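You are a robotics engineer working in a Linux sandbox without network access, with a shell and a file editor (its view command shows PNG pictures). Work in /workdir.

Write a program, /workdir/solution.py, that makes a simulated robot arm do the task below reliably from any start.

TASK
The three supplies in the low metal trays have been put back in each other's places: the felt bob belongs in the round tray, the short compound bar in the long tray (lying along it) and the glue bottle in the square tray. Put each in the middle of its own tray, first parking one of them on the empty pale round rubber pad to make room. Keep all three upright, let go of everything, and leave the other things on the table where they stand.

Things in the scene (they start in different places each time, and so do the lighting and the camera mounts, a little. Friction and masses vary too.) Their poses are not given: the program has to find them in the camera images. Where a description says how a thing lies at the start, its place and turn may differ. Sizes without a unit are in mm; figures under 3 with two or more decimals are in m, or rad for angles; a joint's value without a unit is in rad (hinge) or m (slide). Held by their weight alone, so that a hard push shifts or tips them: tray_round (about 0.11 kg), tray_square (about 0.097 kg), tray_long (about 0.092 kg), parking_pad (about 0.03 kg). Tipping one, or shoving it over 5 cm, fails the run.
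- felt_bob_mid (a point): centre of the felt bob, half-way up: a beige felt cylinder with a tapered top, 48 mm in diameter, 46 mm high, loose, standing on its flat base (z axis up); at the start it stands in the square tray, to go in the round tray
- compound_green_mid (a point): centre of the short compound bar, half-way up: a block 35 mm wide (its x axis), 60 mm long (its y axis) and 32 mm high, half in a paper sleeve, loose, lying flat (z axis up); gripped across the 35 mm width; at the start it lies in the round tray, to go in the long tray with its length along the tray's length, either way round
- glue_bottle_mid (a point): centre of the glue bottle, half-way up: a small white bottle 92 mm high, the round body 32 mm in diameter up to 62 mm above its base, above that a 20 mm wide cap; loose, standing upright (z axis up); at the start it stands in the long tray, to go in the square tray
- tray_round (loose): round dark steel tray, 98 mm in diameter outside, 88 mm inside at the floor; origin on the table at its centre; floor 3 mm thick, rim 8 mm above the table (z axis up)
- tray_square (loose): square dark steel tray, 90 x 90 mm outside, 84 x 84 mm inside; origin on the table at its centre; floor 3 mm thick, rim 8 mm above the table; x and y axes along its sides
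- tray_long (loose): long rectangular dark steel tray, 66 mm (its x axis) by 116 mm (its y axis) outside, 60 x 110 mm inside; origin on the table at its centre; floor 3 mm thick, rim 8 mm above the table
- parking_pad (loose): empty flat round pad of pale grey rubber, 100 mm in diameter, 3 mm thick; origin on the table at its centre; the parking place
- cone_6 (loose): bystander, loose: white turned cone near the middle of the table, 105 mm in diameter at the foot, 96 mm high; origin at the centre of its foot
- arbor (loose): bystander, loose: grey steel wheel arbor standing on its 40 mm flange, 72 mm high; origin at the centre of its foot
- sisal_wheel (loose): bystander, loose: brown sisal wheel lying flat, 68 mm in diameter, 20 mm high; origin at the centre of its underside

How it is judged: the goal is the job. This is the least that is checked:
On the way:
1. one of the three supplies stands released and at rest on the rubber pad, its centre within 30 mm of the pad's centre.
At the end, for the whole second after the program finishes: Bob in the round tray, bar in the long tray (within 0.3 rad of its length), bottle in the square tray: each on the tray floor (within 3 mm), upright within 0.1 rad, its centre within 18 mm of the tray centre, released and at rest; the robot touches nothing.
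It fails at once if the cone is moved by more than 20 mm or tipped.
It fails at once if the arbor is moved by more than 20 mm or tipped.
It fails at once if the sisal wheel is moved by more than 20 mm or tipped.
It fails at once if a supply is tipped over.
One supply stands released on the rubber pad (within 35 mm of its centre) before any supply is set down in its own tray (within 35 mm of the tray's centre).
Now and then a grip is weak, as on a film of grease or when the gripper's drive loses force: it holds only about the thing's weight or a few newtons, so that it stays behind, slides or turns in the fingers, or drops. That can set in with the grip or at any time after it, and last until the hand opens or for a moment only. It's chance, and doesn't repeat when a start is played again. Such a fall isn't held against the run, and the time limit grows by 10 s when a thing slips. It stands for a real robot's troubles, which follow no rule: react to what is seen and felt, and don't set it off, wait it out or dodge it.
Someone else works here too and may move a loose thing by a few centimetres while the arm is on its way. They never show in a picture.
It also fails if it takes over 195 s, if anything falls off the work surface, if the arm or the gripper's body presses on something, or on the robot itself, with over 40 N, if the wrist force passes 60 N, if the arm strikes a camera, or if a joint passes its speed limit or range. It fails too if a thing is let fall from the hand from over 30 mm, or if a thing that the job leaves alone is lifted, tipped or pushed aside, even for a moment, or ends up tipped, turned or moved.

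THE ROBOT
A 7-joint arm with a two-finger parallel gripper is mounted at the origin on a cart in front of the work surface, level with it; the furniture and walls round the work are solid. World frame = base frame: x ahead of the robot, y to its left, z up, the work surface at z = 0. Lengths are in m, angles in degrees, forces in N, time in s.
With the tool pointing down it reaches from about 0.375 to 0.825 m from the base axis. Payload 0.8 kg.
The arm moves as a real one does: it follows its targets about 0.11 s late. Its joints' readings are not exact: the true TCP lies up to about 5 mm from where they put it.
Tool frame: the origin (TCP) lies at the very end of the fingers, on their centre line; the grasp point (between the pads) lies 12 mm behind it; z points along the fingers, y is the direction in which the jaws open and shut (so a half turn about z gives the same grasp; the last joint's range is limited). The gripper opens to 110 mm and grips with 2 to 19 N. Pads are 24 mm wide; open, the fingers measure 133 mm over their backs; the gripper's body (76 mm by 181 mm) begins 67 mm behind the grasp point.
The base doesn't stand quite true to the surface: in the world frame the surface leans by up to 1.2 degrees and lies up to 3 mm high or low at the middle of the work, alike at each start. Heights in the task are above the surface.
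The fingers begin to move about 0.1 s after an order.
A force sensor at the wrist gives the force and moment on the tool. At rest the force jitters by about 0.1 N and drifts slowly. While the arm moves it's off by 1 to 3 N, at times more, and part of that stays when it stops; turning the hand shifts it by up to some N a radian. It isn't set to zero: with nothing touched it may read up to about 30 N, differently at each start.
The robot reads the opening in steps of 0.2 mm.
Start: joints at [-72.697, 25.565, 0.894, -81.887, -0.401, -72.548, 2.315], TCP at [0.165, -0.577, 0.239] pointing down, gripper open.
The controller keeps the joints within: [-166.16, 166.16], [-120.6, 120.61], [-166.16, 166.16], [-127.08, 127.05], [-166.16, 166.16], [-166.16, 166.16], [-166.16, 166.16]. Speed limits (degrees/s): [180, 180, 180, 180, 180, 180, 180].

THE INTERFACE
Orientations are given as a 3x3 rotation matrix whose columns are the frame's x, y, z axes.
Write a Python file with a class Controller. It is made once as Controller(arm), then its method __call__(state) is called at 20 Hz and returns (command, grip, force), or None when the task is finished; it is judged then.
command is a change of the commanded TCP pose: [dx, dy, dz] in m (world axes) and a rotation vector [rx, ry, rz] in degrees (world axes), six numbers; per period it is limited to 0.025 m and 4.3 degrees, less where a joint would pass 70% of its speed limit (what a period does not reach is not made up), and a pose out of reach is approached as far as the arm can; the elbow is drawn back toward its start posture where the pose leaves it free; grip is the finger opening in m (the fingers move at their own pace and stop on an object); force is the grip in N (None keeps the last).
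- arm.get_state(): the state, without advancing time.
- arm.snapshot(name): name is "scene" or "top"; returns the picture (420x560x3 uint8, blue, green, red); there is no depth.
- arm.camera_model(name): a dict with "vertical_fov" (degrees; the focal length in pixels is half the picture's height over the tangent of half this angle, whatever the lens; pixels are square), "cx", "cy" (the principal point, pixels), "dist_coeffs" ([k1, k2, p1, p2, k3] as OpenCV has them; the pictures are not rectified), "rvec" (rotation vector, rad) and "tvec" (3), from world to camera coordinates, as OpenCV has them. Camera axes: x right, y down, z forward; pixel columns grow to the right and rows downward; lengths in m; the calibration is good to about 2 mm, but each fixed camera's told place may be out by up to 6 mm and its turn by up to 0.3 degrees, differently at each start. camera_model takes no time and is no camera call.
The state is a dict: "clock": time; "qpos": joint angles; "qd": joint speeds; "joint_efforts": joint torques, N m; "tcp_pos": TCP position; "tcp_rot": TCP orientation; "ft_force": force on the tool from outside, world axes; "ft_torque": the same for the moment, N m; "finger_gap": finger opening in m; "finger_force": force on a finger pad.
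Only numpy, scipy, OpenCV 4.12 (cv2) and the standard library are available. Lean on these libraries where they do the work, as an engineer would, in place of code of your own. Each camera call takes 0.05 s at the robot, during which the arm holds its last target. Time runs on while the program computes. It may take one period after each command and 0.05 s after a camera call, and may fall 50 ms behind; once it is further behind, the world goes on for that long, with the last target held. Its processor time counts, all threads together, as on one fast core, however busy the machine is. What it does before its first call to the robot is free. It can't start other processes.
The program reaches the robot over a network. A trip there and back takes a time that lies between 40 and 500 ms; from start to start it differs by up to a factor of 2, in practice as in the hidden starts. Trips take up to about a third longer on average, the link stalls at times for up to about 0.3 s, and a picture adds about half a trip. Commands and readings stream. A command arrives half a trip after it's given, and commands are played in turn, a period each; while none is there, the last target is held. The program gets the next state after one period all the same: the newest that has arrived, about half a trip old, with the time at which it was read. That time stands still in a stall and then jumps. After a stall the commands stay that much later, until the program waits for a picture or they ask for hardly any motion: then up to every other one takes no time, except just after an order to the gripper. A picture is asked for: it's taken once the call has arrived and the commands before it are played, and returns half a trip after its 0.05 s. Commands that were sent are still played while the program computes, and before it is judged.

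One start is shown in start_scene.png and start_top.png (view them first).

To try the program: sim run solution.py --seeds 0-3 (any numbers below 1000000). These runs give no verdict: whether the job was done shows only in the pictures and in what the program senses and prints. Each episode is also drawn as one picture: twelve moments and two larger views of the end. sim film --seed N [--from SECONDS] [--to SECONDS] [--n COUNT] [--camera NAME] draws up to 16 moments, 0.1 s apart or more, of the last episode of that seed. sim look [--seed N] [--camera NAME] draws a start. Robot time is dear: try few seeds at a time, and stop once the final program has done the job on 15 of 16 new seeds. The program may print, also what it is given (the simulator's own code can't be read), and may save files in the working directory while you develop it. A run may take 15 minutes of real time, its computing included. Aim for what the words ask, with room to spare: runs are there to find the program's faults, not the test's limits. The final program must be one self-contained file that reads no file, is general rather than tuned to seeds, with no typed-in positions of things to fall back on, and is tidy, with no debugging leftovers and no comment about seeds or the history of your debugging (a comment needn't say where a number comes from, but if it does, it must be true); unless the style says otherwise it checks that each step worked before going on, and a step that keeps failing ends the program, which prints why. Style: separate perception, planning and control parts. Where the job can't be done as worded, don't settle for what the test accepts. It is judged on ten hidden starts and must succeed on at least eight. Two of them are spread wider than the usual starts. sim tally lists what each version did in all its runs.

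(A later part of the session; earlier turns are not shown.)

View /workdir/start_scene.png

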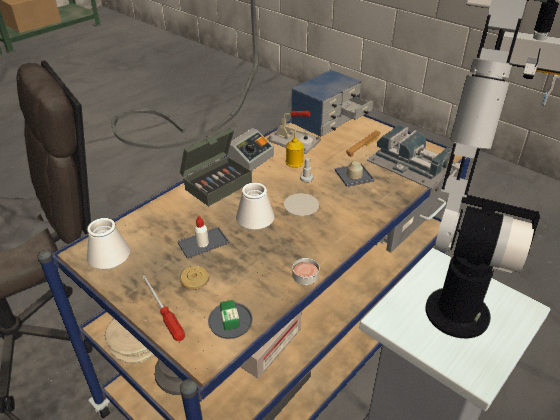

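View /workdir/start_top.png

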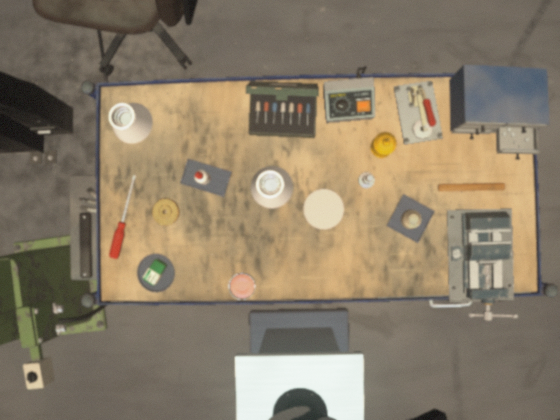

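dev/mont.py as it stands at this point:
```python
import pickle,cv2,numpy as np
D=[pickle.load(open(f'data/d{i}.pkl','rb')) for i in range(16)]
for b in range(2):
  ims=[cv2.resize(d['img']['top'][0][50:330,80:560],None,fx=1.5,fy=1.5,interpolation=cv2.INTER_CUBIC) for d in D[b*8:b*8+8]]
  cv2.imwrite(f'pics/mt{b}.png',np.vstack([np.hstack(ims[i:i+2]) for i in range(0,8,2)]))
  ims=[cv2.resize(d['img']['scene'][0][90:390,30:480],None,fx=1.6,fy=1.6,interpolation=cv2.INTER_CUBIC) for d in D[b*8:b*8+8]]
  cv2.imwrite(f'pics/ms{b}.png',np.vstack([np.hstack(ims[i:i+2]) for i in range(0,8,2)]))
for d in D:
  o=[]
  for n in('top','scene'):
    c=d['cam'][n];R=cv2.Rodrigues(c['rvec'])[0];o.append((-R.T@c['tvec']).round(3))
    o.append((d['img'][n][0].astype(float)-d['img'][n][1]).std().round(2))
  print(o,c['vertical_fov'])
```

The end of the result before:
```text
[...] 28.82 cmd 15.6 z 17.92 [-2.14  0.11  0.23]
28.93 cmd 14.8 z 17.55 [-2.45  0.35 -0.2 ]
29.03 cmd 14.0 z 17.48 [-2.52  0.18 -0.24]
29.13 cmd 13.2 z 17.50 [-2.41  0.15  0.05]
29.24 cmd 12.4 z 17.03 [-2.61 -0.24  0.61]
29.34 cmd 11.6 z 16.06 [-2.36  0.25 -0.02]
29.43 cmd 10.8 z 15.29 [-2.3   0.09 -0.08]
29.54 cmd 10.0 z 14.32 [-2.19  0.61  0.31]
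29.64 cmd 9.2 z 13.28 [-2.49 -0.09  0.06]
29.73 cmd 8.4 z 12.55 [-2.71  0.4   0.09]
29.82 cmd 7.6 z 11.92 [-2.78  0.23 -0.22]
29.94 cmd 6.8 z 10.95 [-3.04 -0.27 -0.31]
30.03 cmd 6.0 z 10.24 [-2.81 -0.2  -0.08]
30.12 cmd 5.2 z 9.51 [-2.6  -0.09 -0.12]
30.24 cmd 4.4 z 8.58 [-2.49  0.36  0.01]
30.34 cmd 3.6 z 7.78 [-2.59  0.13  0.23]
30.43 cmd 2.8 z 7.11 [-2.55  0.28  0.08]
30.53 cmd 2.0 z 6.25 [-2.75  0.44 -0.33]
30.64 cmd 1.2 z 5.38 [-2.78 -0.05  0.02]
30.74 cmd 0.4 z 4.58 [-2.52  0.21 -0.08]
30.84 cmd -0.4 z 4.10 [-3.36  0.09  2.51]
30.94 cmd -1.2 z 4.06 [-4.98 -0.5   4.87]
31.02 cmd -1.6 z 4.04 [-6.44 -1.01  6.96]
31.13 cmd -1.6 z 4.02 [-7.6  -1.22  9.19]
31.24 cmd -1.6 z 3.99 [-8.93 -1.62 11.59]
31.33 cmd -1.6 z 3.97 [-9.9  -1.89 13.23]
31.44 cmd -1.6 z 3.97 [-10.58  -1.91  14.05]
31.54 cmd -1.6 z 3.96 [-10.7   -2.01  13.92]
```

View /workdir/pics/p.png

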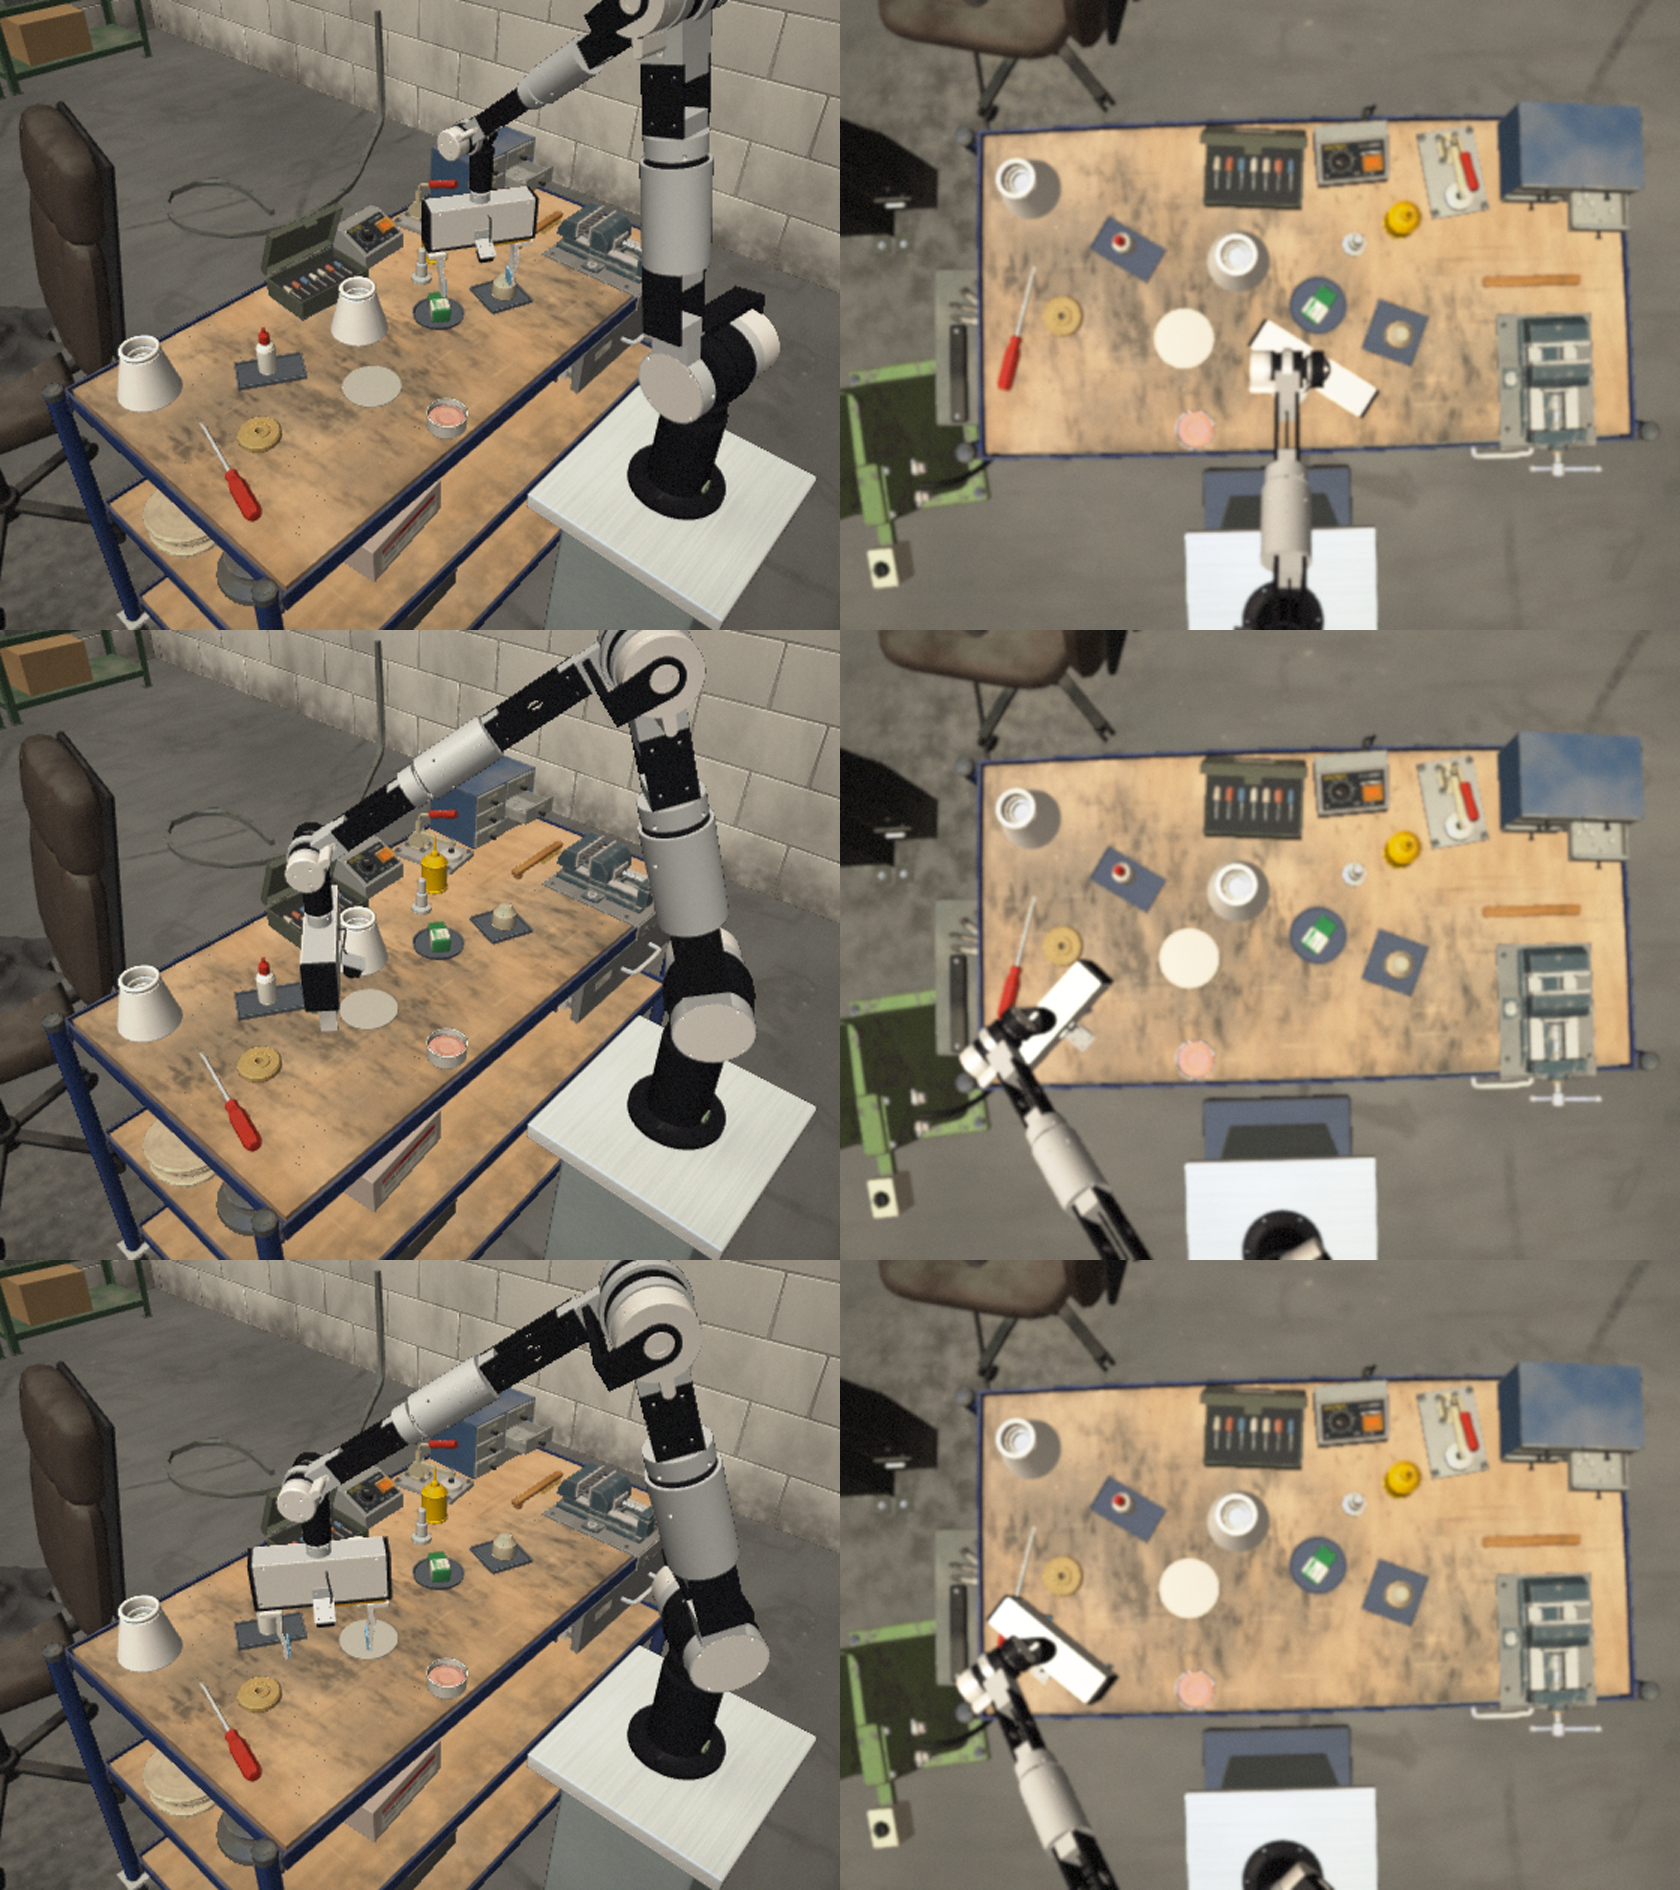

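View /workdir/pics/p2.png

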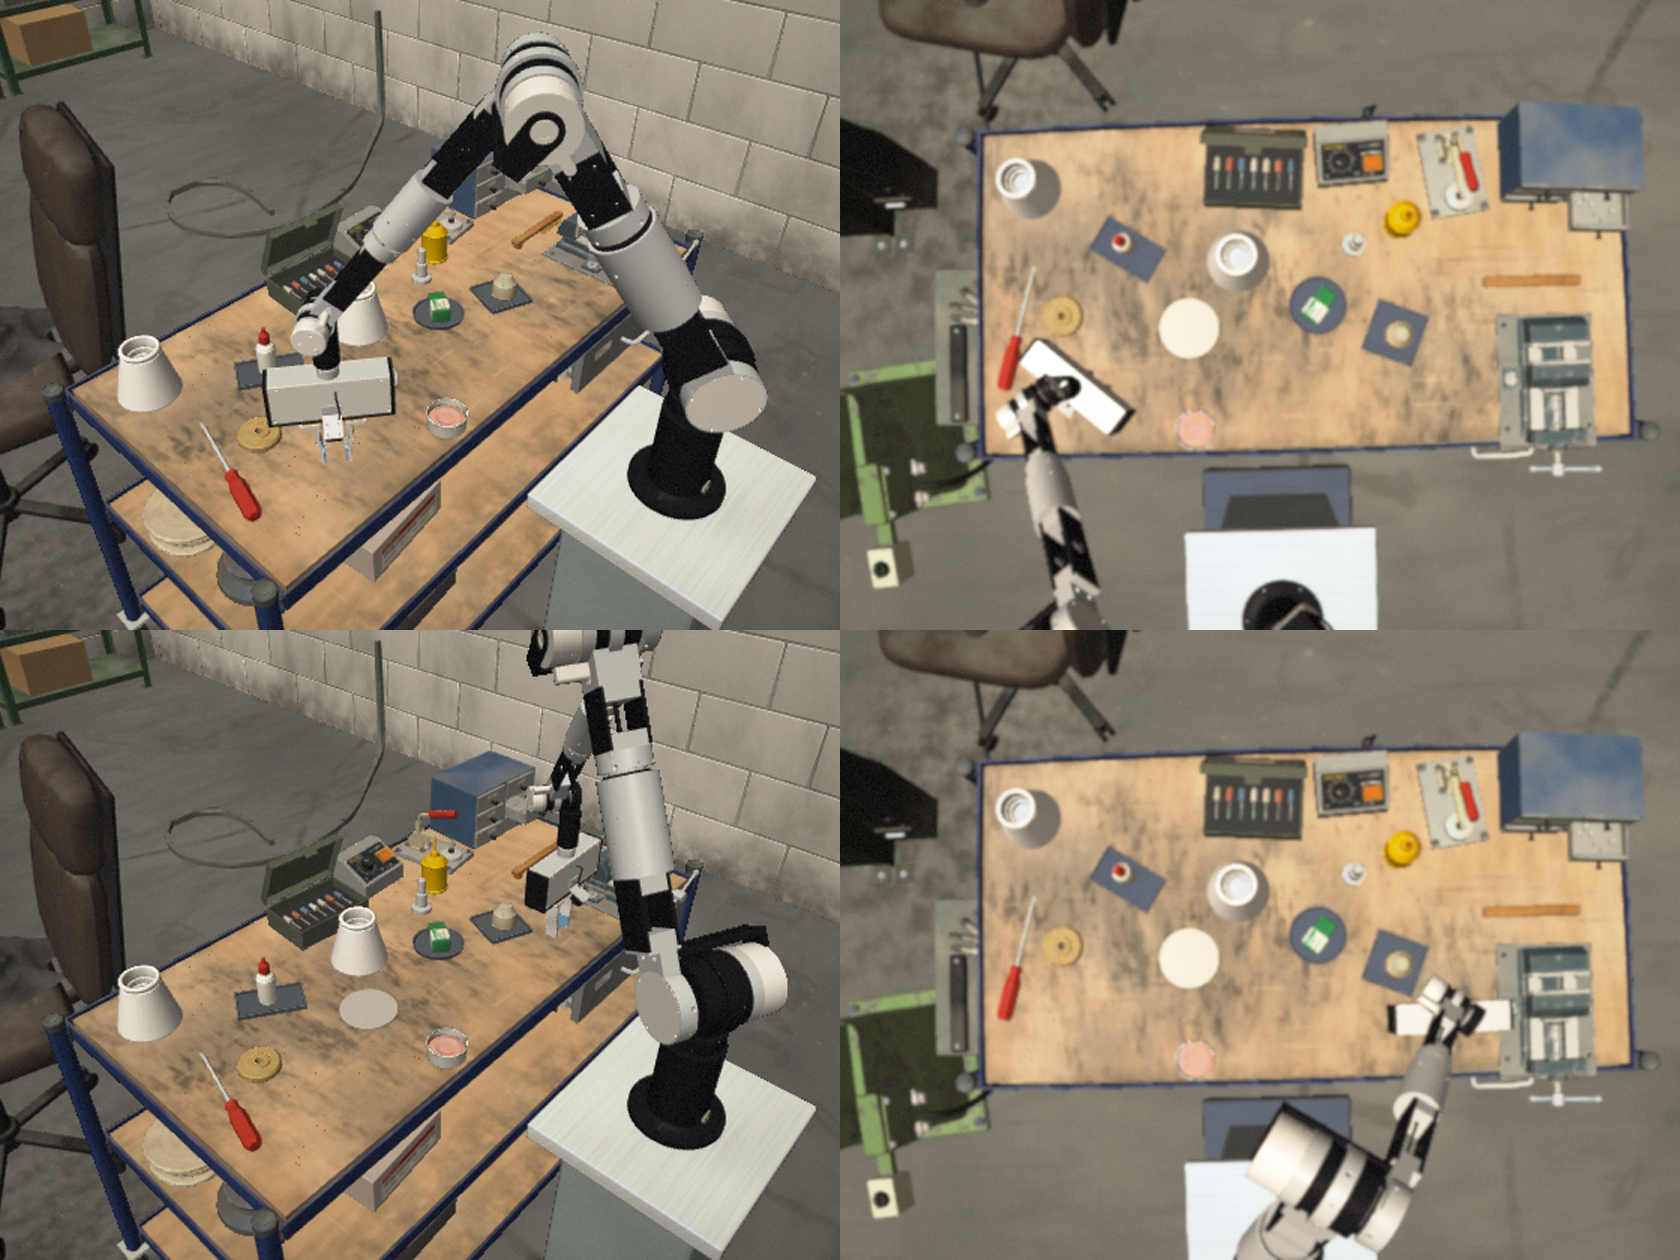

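```bash
cd /workdir; cat > dev/p2.py <<'E'
import pickle,cv2,numpy as np,itertools
log,pics,cam=pickle.load(open('data/probe.pkl','rb'))
def proj(n,P):
    c=cam[n];f=210/np.tan(np.radians(c['vertical_fov'])/2);K=np.array([[f,0,c['cx']],[0,f,c['cy']],[0,0,1]])
    return cv2.projectPoints(np.array(P,float).reshape(-1,3),c['rvec'],c['tvec'],K,c['dist_coeffs'])[0].reshape(-1,2)
rows=[]
for n,k in(('scene',1),('top',2)):
  r=[]
  for p in pics[1:5]:
    st=p[0];W=lambda L:st['tcp_pos']+np.array(L)@st['tcp_rot'].T
    u=proj(n,W([[0,0,-.08]]))[0].astype(int)-65;f=5
    im=cv2.resize(p[k][u[1]:u[1]+130,u[0]:u[0]+130],None,fx=f,fy=f,interpolation=cv2.INTER_CUBIC)
    g=st['finger_gap']/2
    for L,col in (([[x,y,z] for x in(-.022,.022) for y in(-.09,.09) for z in(-.079,-.14)],(0,0,255)),([[x,y,0] for x in(-.012,.012) for y in(-g,g)],(0,255,0)),([[.054,0,-.079]],(255,0,255)),([[-.054,0,-.079]],(255,0,0))):
      for q in proj(n,W(L)): cv2.circle(im,tuple(((q-u+.5)*f).astype(int)),3,col,-1)
    r.append(im)
  rows+= [np.hstack(r[:2]),np.hstack(r[2:])]
cv2.imwrite('pics/p.png',np.vstack(rows[:3]))
t=[l[1] for l in log]
for s in t[::1]:
    if 0.031<s['finger_gap']<0.109 and s['clock']<10: print(round(s['clock'],2),s['finger_gap'])
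E
python3 dev/p2.py
```

View /workdir/pics/p.png

```text
6.78 0.10815
6.82 0.104125
6.88 0.096775
6.92 0.091
6.97 0.082775
7.02 0.077
7.08 0.0686
7.12 0.062825
7.16 0.056875
7.21 0.0497
7.25 0.04375
7.32 0.034825
7.37 0.031675
```

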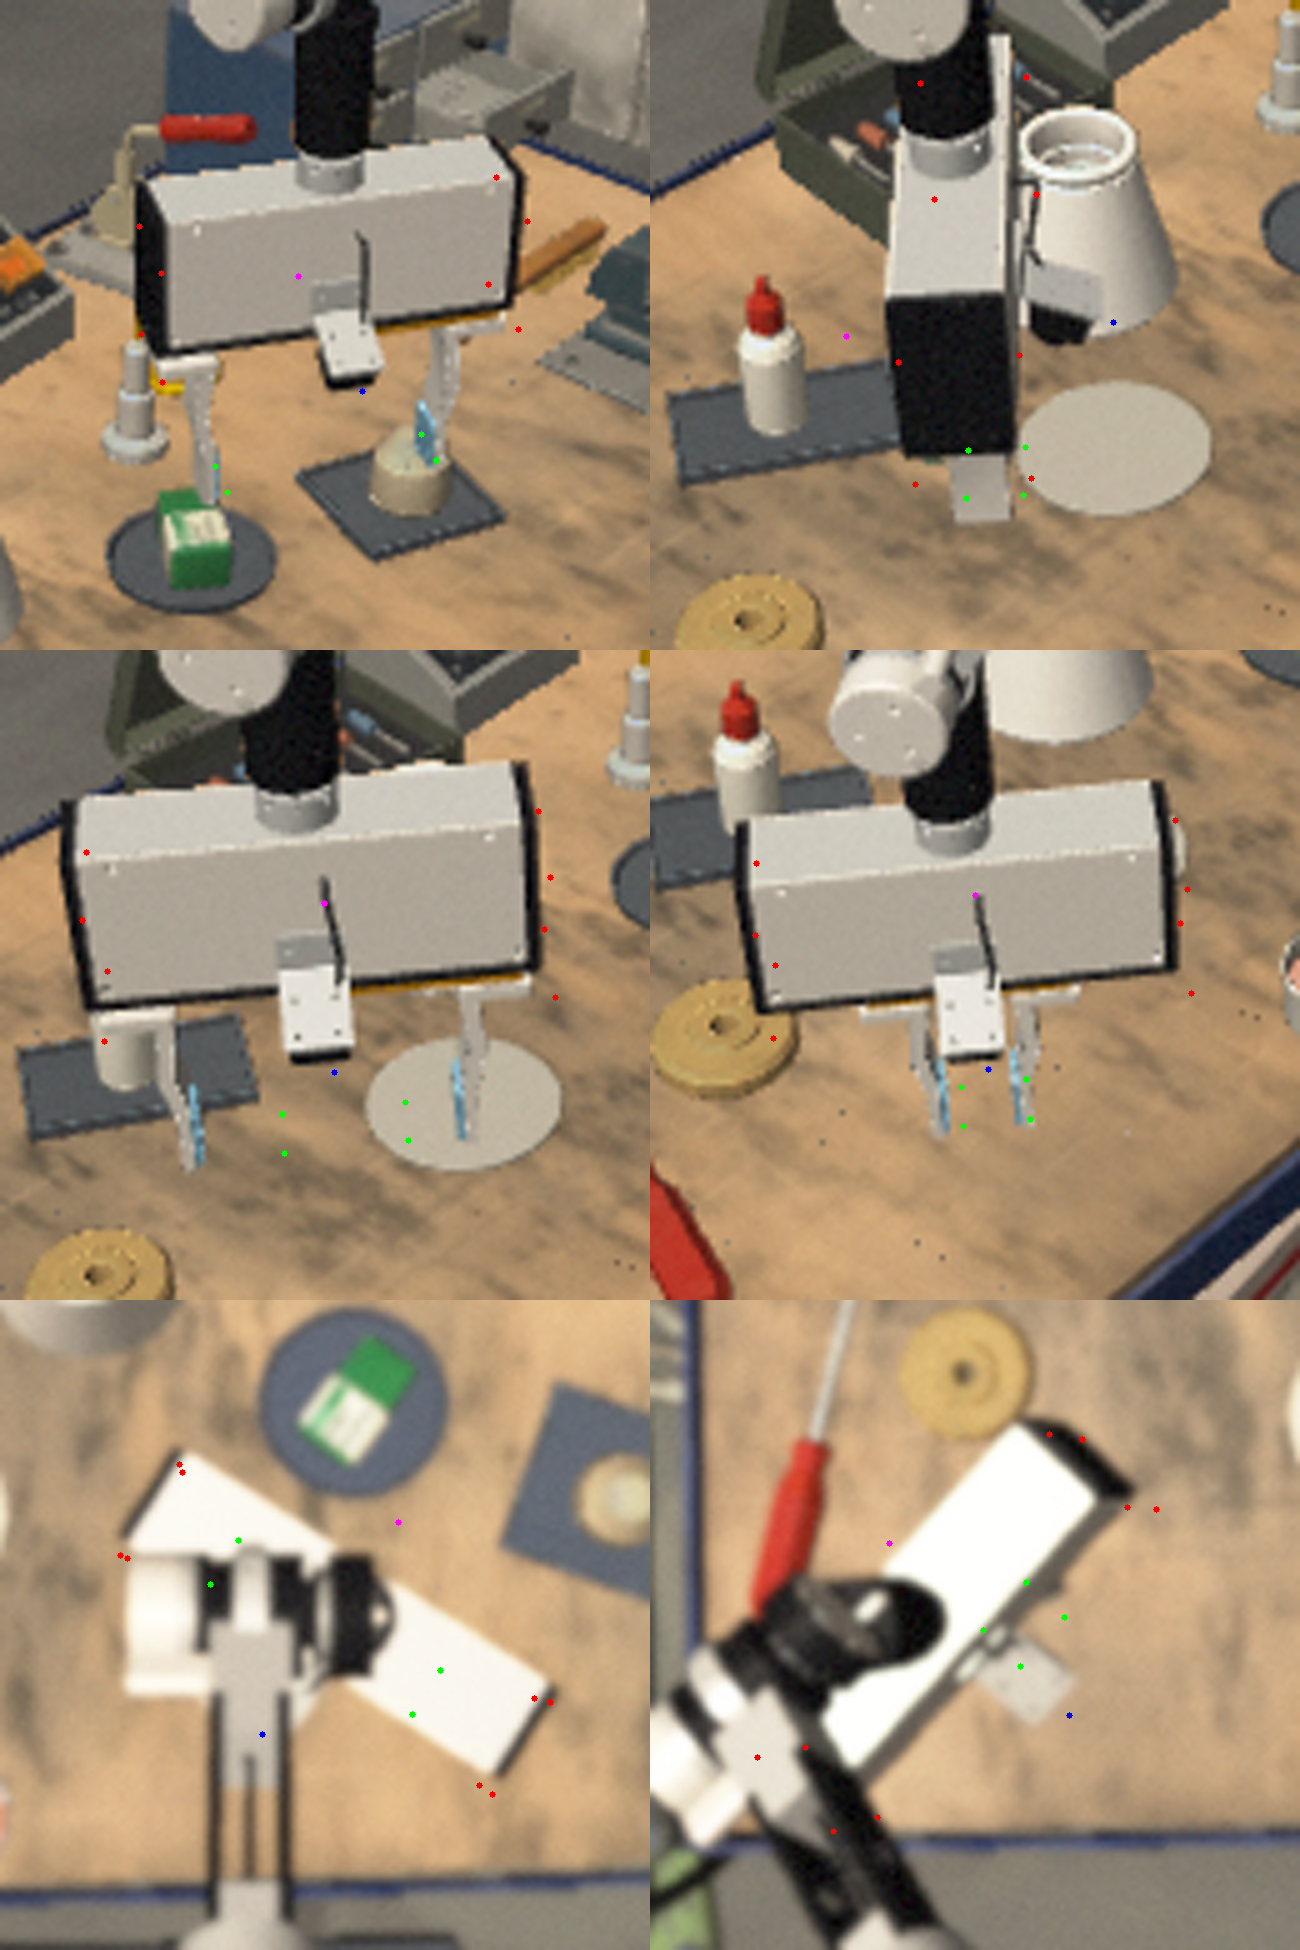

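```bash
cd /workdir; cat > dev/part1.py <<'E'
"""Put three swapped supplies back in their own trays, using a pad as a parking place.

Perception  registers both cameras to the arm, finds things by fitting their outlines to the
            pictures, and builds a height map of whatever else stands on the bench.
Planning    picks the next move, a grasp with room for the hand, and a route.
Control     streams the motions, checks each step and recovers when one did not work.

Lengths are in m, angles in rad and forces in N unless a name says otherwise.
"""
from dataclasses import dataclass, replace

import cv2
import numpy as np
from scipy import ndimage, optimize, sparse
from scipy.sparse.csgraph import dijkstra
from scipy.spatial.transform import Rotation

cv2.setNumThreads(1)


class Failure(Exception):
    """The job cannot go on; the message says why."""


# ======================================================================================
# The things and the hand
# ======================================================================================

def box(x, y, z):
    """Corners of a box given by its three (low, high) spans."""
    return np.array([[a, b, c] for a in x for b in y for c in z], float)


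def turned(*profile):
    """Points on a body of revolution given by (radius, height) pairs."""
    a = np.linspace(0, 2 * np.pi, 32, endpoint=False)
    return np.vstack([np.c_[r * np.cos(a), r * np.sin(a), np.full(a.size, z)] for r, z in profile])


def about_z(angle):
    return Rotation.from_rotvec([0, 0, angle]).as_matrix()


def wrap(angle, period=2 * np.pi):
    return (angle + period / 2) % period - period / 2


@dataclass(frozen=True)
class Shape:
    parts: tuple            # convex point sets whose outlines show; origin under the centre
    period: float = 0.0     # turn about z after which it looks the same; 0 if round

    @property
    def points(self):
        return np.vstack(self.parts)

    @property
    def radius(self):
        return np.hypot(*self.points[:, :2].T).max()


@dataclass(frozen=True)
class Supply:
    start: str              # tray it is found in
    home: str               # tray it belongs in
    width: float            # between the jaws
    tip_height: float       # of the finger tips above its base when gripped


@dataclass(frozen=True)
class Pose:
    """Where a thing stands on the bench."""
    xy: np.ndarray
    yaw: float = 0.0


FLOOR = 0.003               # thickness of the tray floors and of the pad
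RIM = 0.008
SHAPES = {
    "round tray": Shape((turned((0.047, 0), (0.049, RIM)),)),
    "square tray": Shape((box((-0.045, 0.045), (-0.045, 0.045), (0, RIM)),), np.pi / 2),
    "long tray": Shape((box((-0.033, 0.033), (-0.058, 0.058), (0, RIM)),), np.pi),
    "pad": Shape((turned((0.05, 0), (0.05, FLOOR)),)),
    "bar": Shape((box((-0.0175, 0.0175), (-0.03, 0.03), (0, 0.032)),
                  box((-0.0175, 0.0175), (-0.03, 0.03), (0.032,))), np.pi),
    "bob": Shape((turned((0.024, 0), (0.024, 0.028), (0.011, 0.046)),)),
    "bottle": Shape((turned((0.016, 0), (0.016, 0.058), (0.010, 0.066)),
                     turned((0.010, 0.066), (0.010, 0.080), (0.003, 0.092)))),
}
SUPPLIES = {
    "bar": Supply("round tray", "long tray", 0.035, 0.010),
    "bob": Supply("square tray", "round tray", 0.048, 0.010),
    "bottle": Supply("long tray", "square tray", 0.032, 0.036),
}
TRAYS = ("round tray", "square tray", "long tray")
PLACES = TRAYS + ("pad",)

# The hand, in the tool frame.
HAND_BODY = box((-0.023, 0.023), (-0.0905, 0.0905), (-0.160, -0.083))
HAND_LID = box((-0.023, 0.023), (-0.087, 0.087), (-0.160,))
HAND_BRACKET = box((-0.054, -0.023), (-0.015, 0.015), (-0.105, -0.079))
HAND_WRIST = turned((0.03, -0.16), (0.06, -0.24), (0.06, -0.31))
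FINGER_LENGTH = 0.079
FINGER_THICKNESS = 0.012
PAD_WIDTH = 0.024


def finger_boxes(gap):
    return [box((-PAD_WIDTH / 2, PAD_WIDTH / 2), (s * gap / 2, s * (gap / 2 + FINGER_THICKNESS)),
                (-FINGER_LENGTH, 0)) for s in (-1, 1)]


# ======================================================================================
# Perception
# ======================================================================================

class Grid:
    """Raster over the part of the world the arm reaches; rows run along x, columns along y."""
    CELL = 0.0025
    CORNER = np.array([0.22, -0.60])
    SHAPE = (260, 480)

    @classmethod
    def index(cls, xy):
        return (np.asarray(xy) - cls.CORNER) / cls.CELL

    @classmethod
    def position(cls, index):
        return cls.CORNER + np.asarray(index) * cls.CELL

    @classmethod
    def footprint(cls, name, pose, grow=0.0):
        xy = (SHAPES[name].points @ about_z(pose.yaw).T)[:, :2] + pose.xy
        return hull_mask(cls.SHAPE, [cls.index(xy)[:, ::-1]], grow / cls.CELL)


def hull_mask(shape, point_sets, grow=0.0):
    """Union of the convex hulls of some sets of (column, row) points, grown by some pixels."""
    mask = np.zeros(shape, np.uint8)
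    for points in point_sets:
        hull = cv2.convexHull(np.round(np.clip(points, -1e4, 1e4) * 16).astype(np.int32))
        cv2.fillConvexPoly(mask, hull, 1, shift=4)
        if grow >= 0.5:
            cv2.polylines(mask, [hull], True, 1, int(round(2 * grow)), shift=4)
    return mask > 0


class Surface:
    """The plane of the bench top in the arm's frame."""
    MIDDLE = np.array([0.55, 0.0])

    def __init__(self, level=0.0, slope=(0.0, 0.0)):
        self.level, self.slope = level, np.array(slope, float)

    def z(self, xy):
        return self.level + (np.asarray(xy) - self.MIDDLE) @ self.slope

    def point(self, xy, height=0.0):
        return np.r_[xy, self.z(xy) + height]


class Camera:
    SIZE = (420, 560)

    def __init__(self, model):
        f = self.SIZE[0] / 2 / np.tan(np.radians(model["vertical_fov"]) / 2)
        self.matrix = np.array([[f, 0, model["cx"]], [0, f, model["cy"]], [0, 0, 1]])
        self.distortion = np.array(model["dist_coeffs"], float)
        self.told_rot = Rotation.from_rotvec(np.ravel(model["rvec"])).as_matrix()
        self.told_centre = -self.told_rot.T @ np.ravel(model["tvec"])
        self.correct(np.zeros(6))

    def correct(self, error):
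        """Apply a shift and a rotation vector to the told pose."""
        self.rot = Rotation.from_rotvec(error[3:]).as_matrix() @ self.told_rot
        self.centre = self.told_centre + error[:3]

    def project(self, points):
        local = (np.reshape(points, (-1, 3)) - self.centre) @ self.rot.T
        pixels, _ = cv2.projectPoints(local, np.zeros(3), np.zeros(3), self.matrix, self.distortion)
        return pixels.reshape(-1, 2)

    def rectify(self, picture, surface, height=0.0):
        """The picture projected onto the grid, at some height above the bench."""
        along = np.c_[np.eye(2), surface.slope] * Grid.CELL
        corner = surface.point(Grid.CORNER, height) - self.centre
        homography = self.rot @ np.c_[along[1], along[0], corner]
        maps = cv2.initUndistortRectifyMap(self.matrix, self.distortion, np.linalg.inv(homography),
                                           np.eye(3), Grid.SHAPE[::-1], cv2.CV_32FC1)
        return cv2.remap(picture, *maps, cv2.INTER_LINEAR)


class View:
    """One picture, and which of its pixels the robot hides."""

    def __init__(self, camera, picture, robot_parts=()):
        self.camera = camera
        self.picture = picture
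        lab = cv2.cvtColor(cv2.GaussianBlur(picture, (0, 0), 0.6), cv2.COLOR_BGR2LAB)
        self.colour = lab.astype(np.float32) * np.float32([1, 2, 2])
        self.bins = (lab[..., 0] >> 3, lab[..., 1] >> 1, lab[..., 2] >> 1)
        self.clear = ~self.silhouette(robot_parts, 3)

    def silhouette(self, parts, grow=0.0):
        return hull_mask(Camera.SIZE, [self.camera.project(p) for p in parts], grow)


class Palette:
    """The colours of one thing as one camera sees them, with leeway for uneven light."""

    def __init__(self, view, mask):
        counts = np.zeros((32, 128, 128), np.float32)
        np.add.at(counts, tuple(b[mask] for b in view.bins), 1 / max(mask.sum(), 1))
        sigma = np.array([3.0, 1.5, 1.8])
        share = ndimage.gaussian_filter(counts, sigma, truncate=3) * np.prod(sigma * np.sqrt(2 * np.pi))
        self.table = share / (share + 0.03)

    def likeness(self, view):
        return self.table[view.bins]


class OutlineFit:
    """Slides and turns a shape until its outline lies on colour edges in the given views."""
    SAMPLES = 56            # per part
    REACH = 1.2             # pixels to either side of the outline at which colours are compared
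    CONTRAST = 22.0         # colour difference that counts as half an edge
    NEUTRAL = 0.35          # what a hidden piece of outline counts for

    def __init__(self, shape, views, base_height, likeness=None):
        self.shape, self.views, self.base_height = shape, views, base_height
        likeness = likeness or [np.ones(Camera.SIZE, np.float32)] * len(views)
        self.layers = [np.dstack([like, v.clear]).astype(np.float32) for like, v in zip(likeness, views)]

    def outline(self, camera, pose):
        """Outline pixels, their outward normals, and how pixels move with the shape."""
        origin = np.r_[pose.xy, self.base_height(pose.xy)]
        rot = about_z(pose.yaw)
        pixels, normals = [], []
        for part in self.shape.parts:
            hull = cv2.convexHull(camera.project(part @ rot.T + origin).astype(np.float32))[:, 0]
            sides = np.roll(hull, -1, 0) - hull
            lengths = np.hypot(*sides.T) + 1e-9
            ends = np.cumsum(lengths)
            s = (np.arange(self.SAMPLES) + 0.5) * ends[-1] / self.SAMPLES
            k = np.searchsorted(ends, s)
            tangent = sides[k] / lengths[k, None]
            pixels.append(hull[k] + tangent * (s - ends[k] + lengths[k])[:, None])
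            normals.append(np.c_[tangent[:, 1], -tangent[:, 0]])
        middle = origin + rot @ self.shape.points.mean(0)
        moved = camera.project(middle + 0.01 * np.array([[0, 0, 0], [1, 0, 0], [0, 1, 0]]))
        return np.vstack(pixels), np.vstack(normals), (moved[1:] - moved[0]) / 0.01

    def evidence(self, pose, shifts, contrast=CONTRAST):
        """Per view and shift: the share of the outline found on edges, and the share in sight."""
        found, seen = [], []
        for view, layers in zip(self.views, self.layers):
            pixels, normals, jacobian = self.outline(view.camera, pose)
            at = (pixels + (shifts @ jacobian)[:, None]).astype(np.float32)
            step = (normals * self.REACH).astype(np.float32)
            difference = (cv2.remap(view.colour, at + step, None, cv2.INTER_LINEAR)
                          - cv2.remap(view.colour, at - step, None, cv2.INTER_LINEAR))
            energy = np.einsum("ijk,ijk->ij", difference, difference)
            inside = cv2.remap(layers, at - 1.5 * step, None, cv2.INTER_LINEAR)
            edge = energy / (energy + contrast ** 2) * (0.3 + 0.7 * inside[..., 0])
            found.append((edge * inside[..., 1]).mean(1))
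            seen.append(inside[..., 1].mean(1))
        return np.array(found), np.array(seen)

    def best(self, pose, reach, step, turns, contrast=CONTRAST):
        ticks = np.arange(-round(reach / step), round(reach / step) + 1) * step
        shifts = np.stack(np.meshgrid(ticks, ticks), -1).reshape(-1, 2)
        results = []
        for turn in turns if self.shape.period else [0.0]:
            found, seen = self.evidence(replace(pose, yaw=pose.yaw + turn), shifts, contrast)
            score = (found - self.NEUTRAL * seen).sum(0)
            results.append((score.max(), Pose(pose.xy + shifts[score.argmax()], pose.yaw + turn)))
        return max(results, key=lambda r: r[0])[1]

    def search(self, pose, reach, turn=0.0):
        """The best pose within a distance and a turn of the given one."""
        count = int(np.ceil(min(turn, self.shape.period / 2) / 0.14))
        pose = self.best(pose, reach, 0.003, np.arange(-count, count + 1) * 0.14)
        fine = np.arange(-2, 3) if turn else np.zeros(1)
        pose = self.best(pose, 0.003, 0.001, fine * 0.04, 40.0)
        return self.best(pose, 0.0009, 0.0003, fine * 0.012, 60.0)

    def score(self, pose):
        found, seen = self.evidence(pose, np.zeros((1, 2)))
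        return float((found - self.NEUTRAL * seen).sum())

    def quality(self, pose):
        """Share of the visible outline that lies on edges; 0 if hardly any is visible."""
        found, seen = self.evidence(pose, np.zeros((1, 2)))
        return float(found.sum() / seen.sum()) if seen.sum() > 0.2 else 0.0


def smooth_step(value, low, high):
    return np.clip((value - low) / (high - low), 0, 1).astype(np.float32)


def match_shape(likeness, name, penalty=0.0):
    """The pose at which a flat shape best covers a likeness map and its surroundings do not."""
    half, results = 32, []
    for yaw in np.arange(0, SHAPES[name].period or 0.1, 0.13):
        corners = (SHAPES[name].points @ about_z(yaw).T)[:, 1::-1] / Grid.CELL + half
        inside = hull_mask((2 * half + 1,) * 2, [corners])
        band = inside & ~ndimage.binary_erosion(inside, iterations=5)
        around = ndimage.binary_dilation(inside, iterations=4) & ~inside
        score = cv2.filter2D(likeness, -1, band / band.sum() - around / around.sum()) - penalty
        peak = np.unravel_index(score.argmax(), score.shape)
        results.append((float(score[peak]), Pose(Grid.position(peak), yaw)))
    return max(results, key=lambda r: r[0])


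def bench_colour(flat):
    """Median colour of the middle of the rectified bench."""
    rows, columns = Grid.SHAPE
    return np.median(flat[rows // 5:3 * rows // 5, columns // 5:4 * columns // 5].reshape(-1, 3), 0)


def find_places(top, surface):
    """Rough poses of the trays (dark, cool) and the pad (pale, even) in a view from above."""
    flat = top.camera.rectify(top.picture, surface, RIM / 2).astype(np.float32) + 1
    blue, _, red = cv2.split(np.log(flat / bench_colour(flat)).astype(np.float32))
    steel = smooth_step(red, -0.2, -0.5) * smooth_step(blue - red, 0.2, 0.4)
    poses = {}
    for name in ("long tray", "square tray", "round tray"):
        score, poses[name] = match_shape(steel, name)
        if score < 0.55:
            raise Failure(f"the {name} is not to be seen")
        steel[Grid.footprint(name, poses[name])] = 0
    disc = cv2.getStructuringElement(cv2.MORPH_ELLIPSE, (33, 33)).astype(np.float32)
    disc /= disc.sum()
    variance = cv2.filter2D(blue ** 2, -1, disc) - cv2.filter2D(blue, -1, disc) ** 2
    score, poses["pad"] = match_shape(smooth_step(blue, 0.05, 0.3), "pad", 5 * np.sqrt(np.abs(variance)))
    if score < 0.25:
        raise Failure("the pad is not to be seen")
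    return poses
E
cat > dev/t1.py <<'E'
import pickle,time,sys
sys.path.insert(0,'dev')
from part1 import *
import part1
S=Surface(-0.0015,(0.0105,0.0162))
om=part1.match_shape
def ms(*a):
    r=om(*a);print('%.2f'%r[0],end=' ');return r
part1.match_shape=ms
tiles=[]
for i in range(16):
    d=pickle.load(open(f'data/d{i}.pkl','rb'))
    V=[View(Camera(d['cam'][n]),d['img'][n][0]) for n in('top','scene')]
    t=time.time();P=find_places(V[0],S);print('t%.2f'%(time.time()-t),end=' ')
    row=[]
    for n in list(PLACES)+list(SUPPLIES):
        h=(lambda xy:S.z(xy)+(FLOOR if n in SUPPLIES else 0))
        F=OutlineFit(SHAPES[n],V[:1],h)
        P[n]=F.search(P[SUPPLIES[n].start],.03,np.pi) if n in SUPPLIES else F.search(P[n],.006,.14)
        G=OutlineFit(SHAPES[n],V[1:],h);q=G.search(P[n],.027)
        print('| %.2f %.2f %4.0f%4.0f'%(F.quality(P[n]),G.quality(q),*(q.xy-P[n].xy)*1e3),end=' ')
        for f,p in((F,P[n]),(G,q)):
            px,_,_=f.outline(f.views[0].camera,p);u=px.mean(0).astype(int)-28
            im=cv2.resize(f.views[0].picture[u[1]:u[1]+56,u[0]:u[0]+56],None,fx=4,fy=4,interpolation=cv2.INTER_CUBIC)
            for a in px: cv2.circle(im,tuple(((a-u+.5)*4).astype(int)),1,(255,0,255),-1)
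            row.append(im)
    print('t%.2f'%(time.time()-t))
    if i in(5,8,11,13): tiles+=[np.hstack(row[::2]),np.hstack(row[1::2])]
cv2.imwrite('pics/p.png',np.vstack(tiles))
E
python3 dev/t1.py
```

View /workdir/pics/p.png

```text
0.66 0.79 0.68 0.77 t0.19 | 0.85 0.80  -13  -0 | 0.78 0.78  -12  -3 | 0.83 0.79  -12  -3 | 0.81 0.72  -12  -0 | 0.83 0.61  -14   4 | 0.64 0.47  -12  -3 | 0.75 0.77  -15  -1 t0.27
0.74 0.69 0.67 0.87 t0.18 | 0.85 0.87    6  -4 | 0.85 0.83    5  -1 | 0.83 0.87    5  -3 | 0.81 0.75    7  -6 | 0.79 0.72    4  -3 | 0.73 0.46    5  -4 | 0.90 0.76    3  -0 t0.26
0.75 0.70 0.68 0.87 t0.17 | 0.86 0.84  -11  12 | 0.88 0.83  -10  12 | 0.84 0.80  -11   6 | 0.86 0.78   -9   8 | 0.88 0.75  -13  14 | 0.78 0.56  -11   9 | 0.82 0.79  -14   7 t0.25
0.83 0.68 0.68 0.76 t0.17 | 0.87 0.88    6   3 | 0.90 0.86    6   2 | 0.81 0.86    6   3 | 0.87 0.75    6   3 | 0.87 0.72    4   6 | 0.74 0.50  -27   9 | 0.86 0.73    3   3 t0.26
0.75 0.60 0.56 0.88 t0.17 | 0.85 0.85    2  -6 | 0.85 0.82    6  -9 | 0.71 0.81    2  -5 | 0.92 0.89    4  -9 | 0.78 0.69   -0  -3 | 0.81 0.56    6  -9 | 0.82 0.77    0  -4 t0.25
0.71 0.63 0.56 0.81 t0.17 | 0.83 0.85    5  -0 | 0.81 0.83    7  -4 | 0.76 0.84    4  -1 | 0.90 0.89    9  -9 | 0.84 0.74   -2  -1 | 0.88 0.65    8  -5 | 0.86 0.79    2  -0 t0.25
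0.58 0.50 
Traceback (most recent call last):
  File "/workdir/dev/t1.py", line 14, in <module>
    t=time.time();P=find_places(V[0],S);print('t%.2f'%(time.time()-t),end=' ')
                    ~~~~~~~~~~~^^^^^^^^
  File "/workdir/dev/part1.py", line 330, in find_places
    raise Failure(f"the {name} is not to be seen")
part1.Failure: the square tray is not to be seen
```

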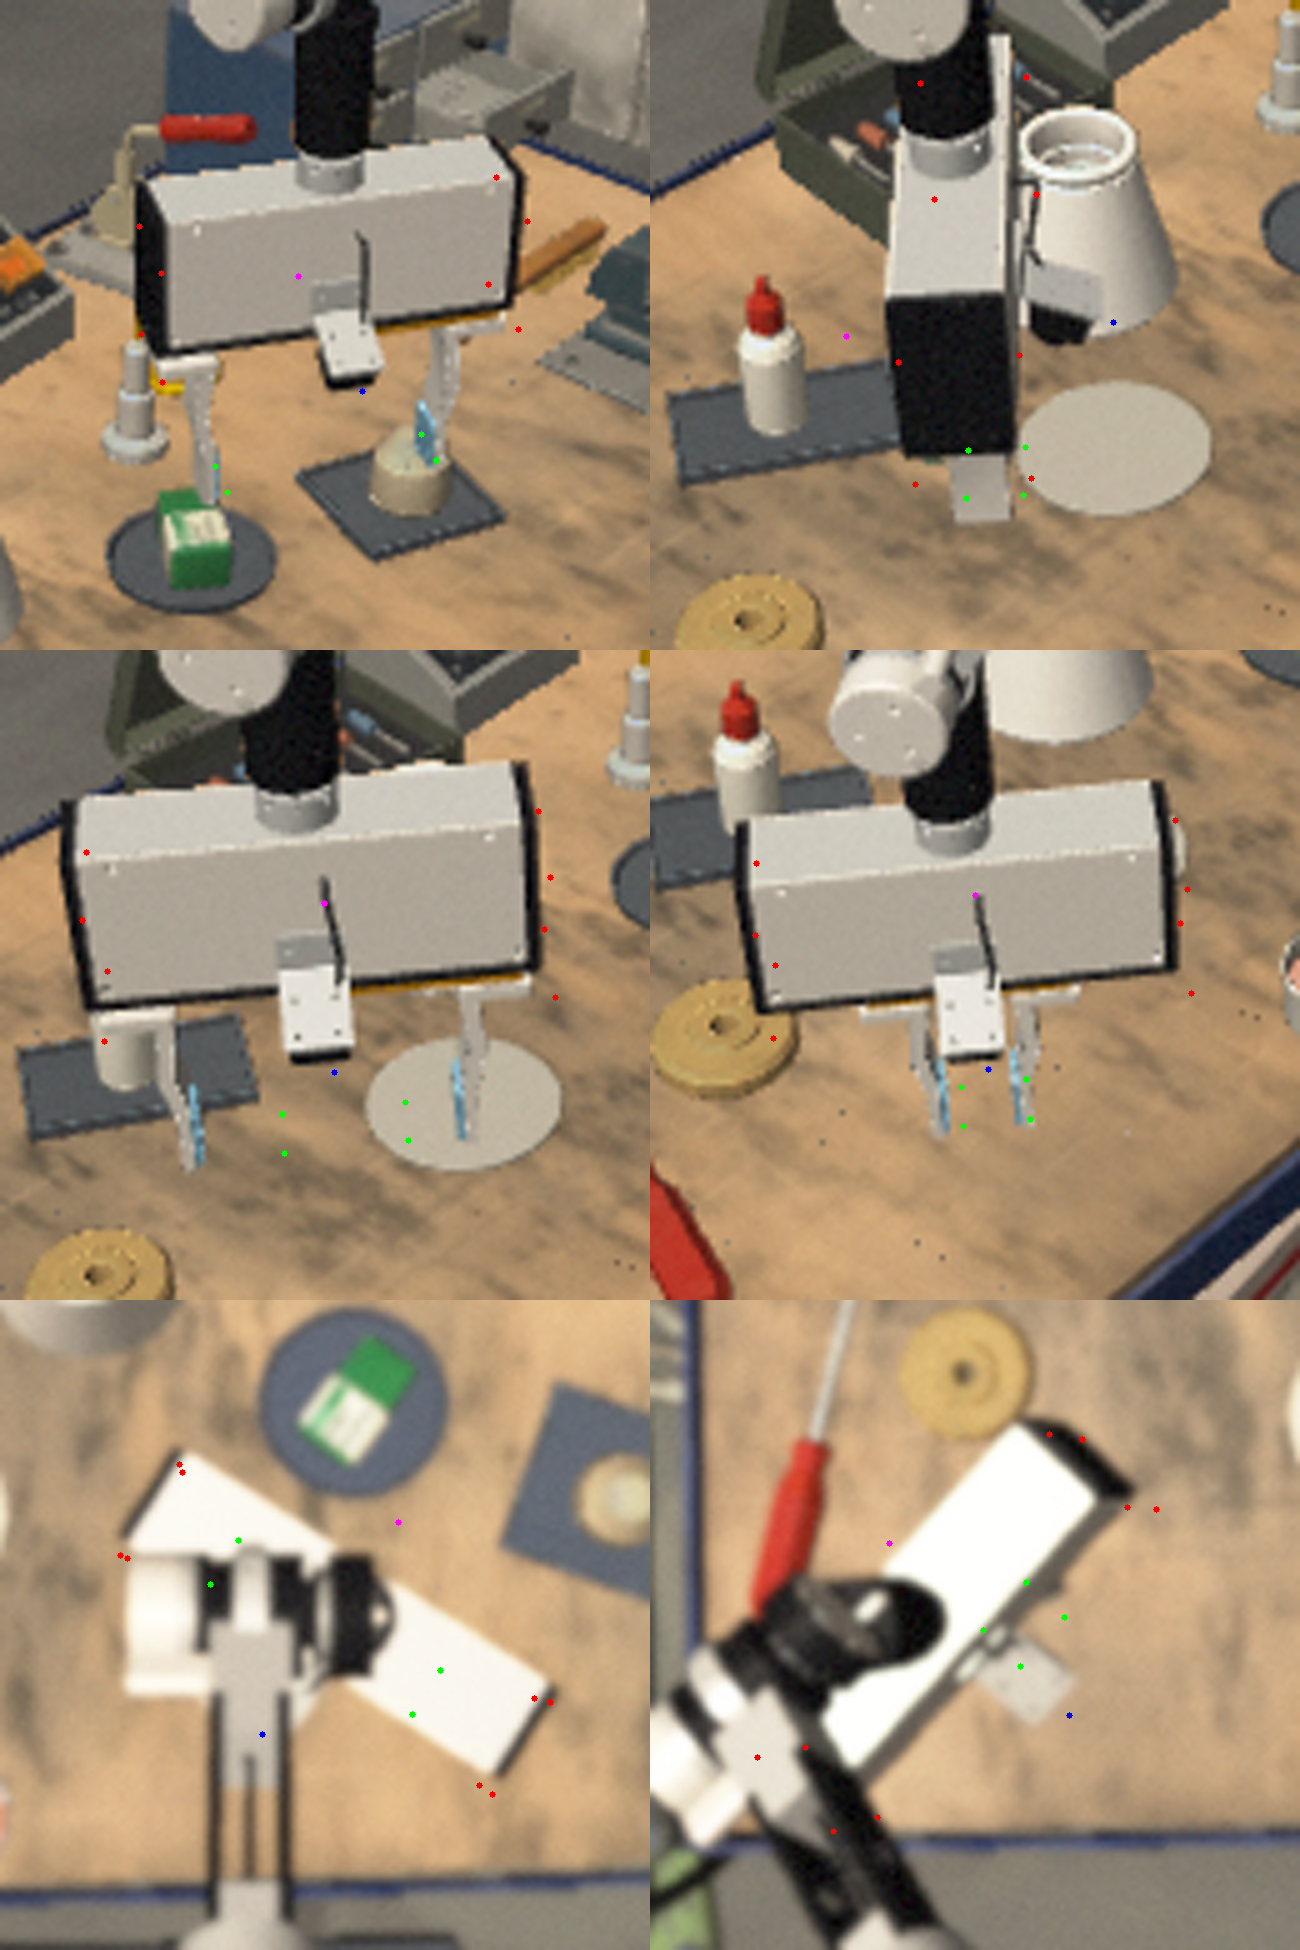

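```bash
cd /workdir; cat > dev/t2.py <<'E'
import pickle,time,sys
sys.path.insert(0,'dev')
from part1 import *
import part1
S=Surface(-0.0015,(0.0105,0.0162))
om=part1.match_shape
R={}
def ms(*a):
    r=om(*a);R[a[1]]=r;return (1,r[1])
part1.match_shape=ms
for i in range(16):
    d=pickle.load(open(f'data/d{i}.pkl','rb'))
    V=[View(Camera(d['cam'][n]),d['img'][n][0]) for n in('top','scene')]
    P=find_places(V[0],S)
    flat=V[0].camera.rectify(V[0].picture,S,.004).astype(np.float32)+1;bc=bench_colour(flat);L=np.log(flat/bc)
    print(i,bc,end=' ')
    for n in PLACES:
        m=ndimage.binary_erosion(Grid.footprint(n,P[n]),iterations=2);c=np.median(L[m&~ndimage.binary_erosion(m,iterations=3)],0)
        print('| %.2f  r%.2f b-r%.2f b%.2f'%(R[n][0],c[2],c[0]-c[2],c[0]),end=' ')
    print()
E
python3 dev/t2.py
```

```text
0 [119. 162. 207.] | 0.68  r-0.60 b-r0.53 b-0.07 | 0.79  r-0.58 b-r0.59 b0.01 | 0.66  r-0.57 b-r0.52 b-0.05 | 0.77  r0.14 b-r0.41 b0.55 
1 [113. 161. 186.] | 0.67  r-0.58 b-r0.52 b-0.06 | 0.69  r-0.57 b-r0.57 b0.00 | 0.74  r-0.56 b-r0.58 b0.02 | 0.87  r0.25 b-r0.27 b0.52 
2 [128. 166. 197.] | 0.68  r-0.67 b-r0.55 b-0.12 | 0.70  r-0.66 b-r0.56 b-0.10 | 0.75  r-0.68 b-r0.58 b-0.10 | 0.87  r0.23 b-r0.32 b0.55 
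3 [124. 163. 207.] | 0.68  r-0.66 b-r0.60 b-0.06 | 0.68  r-0.64 b-r0.59 b-0.05 | 0.83  r-0.64 b-r0.62 b-0.02 | 0.76  r0.19 b-r0.44 b0.64 
4 [124. 148. 174.] | 0.56  r-0.67 b-r0.46 b-0.22 | 0.60  r-0.66 b-r0.45 b-0.21 | 0.75  r-0.66 b-r0.47 b-0.19 | 0.88  r0.38 b-r0.27 b0.65 
5 [130. 152. 178.] | 0.56  r-0.74 b-r0.45 b-0.29 | 0.63  r-0.73 b-r0.48 b-0.25 | 0.71  r-0.73 b-r0.48 b-0.24 | 0.81  r0.36 b-r0.28 b0.63 
6 [122. 145. 170.] | 0.39  r-0.53 b-r0.34 b-0.19 | 0.50  r-0.55 b-r0.38 b-0.17 | 0.58  r-0.56 b-r0.38 b-0.18 | 0.65  r0.36 b-r0.26 b0.62 
7 [124. 149. 177.] | 0.59  r-0.68 b-r0.46 b-0.22 | 0.66  r-0.65 b-r0.49 b-0.17 | 0.73  r-0.68 b-r0.49 b-0.19 | 0.82  r0.36 b-r0.31 b0.67 
8 [121. 156. 182.] | 0.64  r-0.74 b-r0.55 b-0.19 | 0.74  r-0.72 b-r0.59 b-0.12 | 0.77  r-0.72 b-r0.59 b-0.12 | 0.77  r0.34 b-r0.31 b0.65 
9 [128. 151. 179.] | 0.63  r-0.71 b-r0.49 b-0.22 | 0.71  r-0.69 b-r0.50 b-0.19 | 0.66  r-0.70 b-r0.49 b-0.21 | 0.79  r0.35 b-r0.28 b0.63 
10 [119. 164. 194.] | 0.62  r-0.51 b-r0.50 b-0.02 | 0.60  r-0.51 b-r0.51 b0.01 | 0.67  r-0.51 b-r0.46 b-0.04 | 0.80  r0.20 b-r0.28 b0.48 
11 [116. 154. 182.] | 0.64  r-0.59 b-r0.48 b-0.11 | 0.70  r-0.58 b-r0.50 b-0.08 | 0.73  r-0.59 b-r0.53 b-0.06 | 0.83  r0.23 b-r0.27 b0.50 
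12 [122. 148. 176.] | 0.54  r-0.69 b-r0.46 b-0.23 | 0.67  r-0.69 b-r0.48 b-0.21 | 0.69  r-0.67 b-r0.49 b-0.18 | 0.84  r0.36 b-r0.32 b0.68 
13 [130. 155. 181.] | 0.53  r-0.54 b-r0.40 b-0.15 | 0.61  r-0.53 b-r0.41 b-0.11 | 0.52  r-0.64 b-r0.50 b-0.14 | 0.80  r0.31 b-r0.25 b0.55 
14 [118. 164. 195.] | 0.67  r-0.70 b-r0.53 b-0.17 | 0.72  r-0.68 b-r0.56 b-0.12 | 0.71  r-0.67 b-r0.49 b-0.18 | 0.83  r0.20 b-r0.31 b0.51 
15 [131. 154. 181.] | 0.43  r-0.56 b-r0.36 b-0.20 | 0.51  r-0.56 b-r0.36 b-0.20 | 0.50  r-0.56 b-r0.37 b-0.19 | 0.81  r0.34 b-r0.30 b0.63
```

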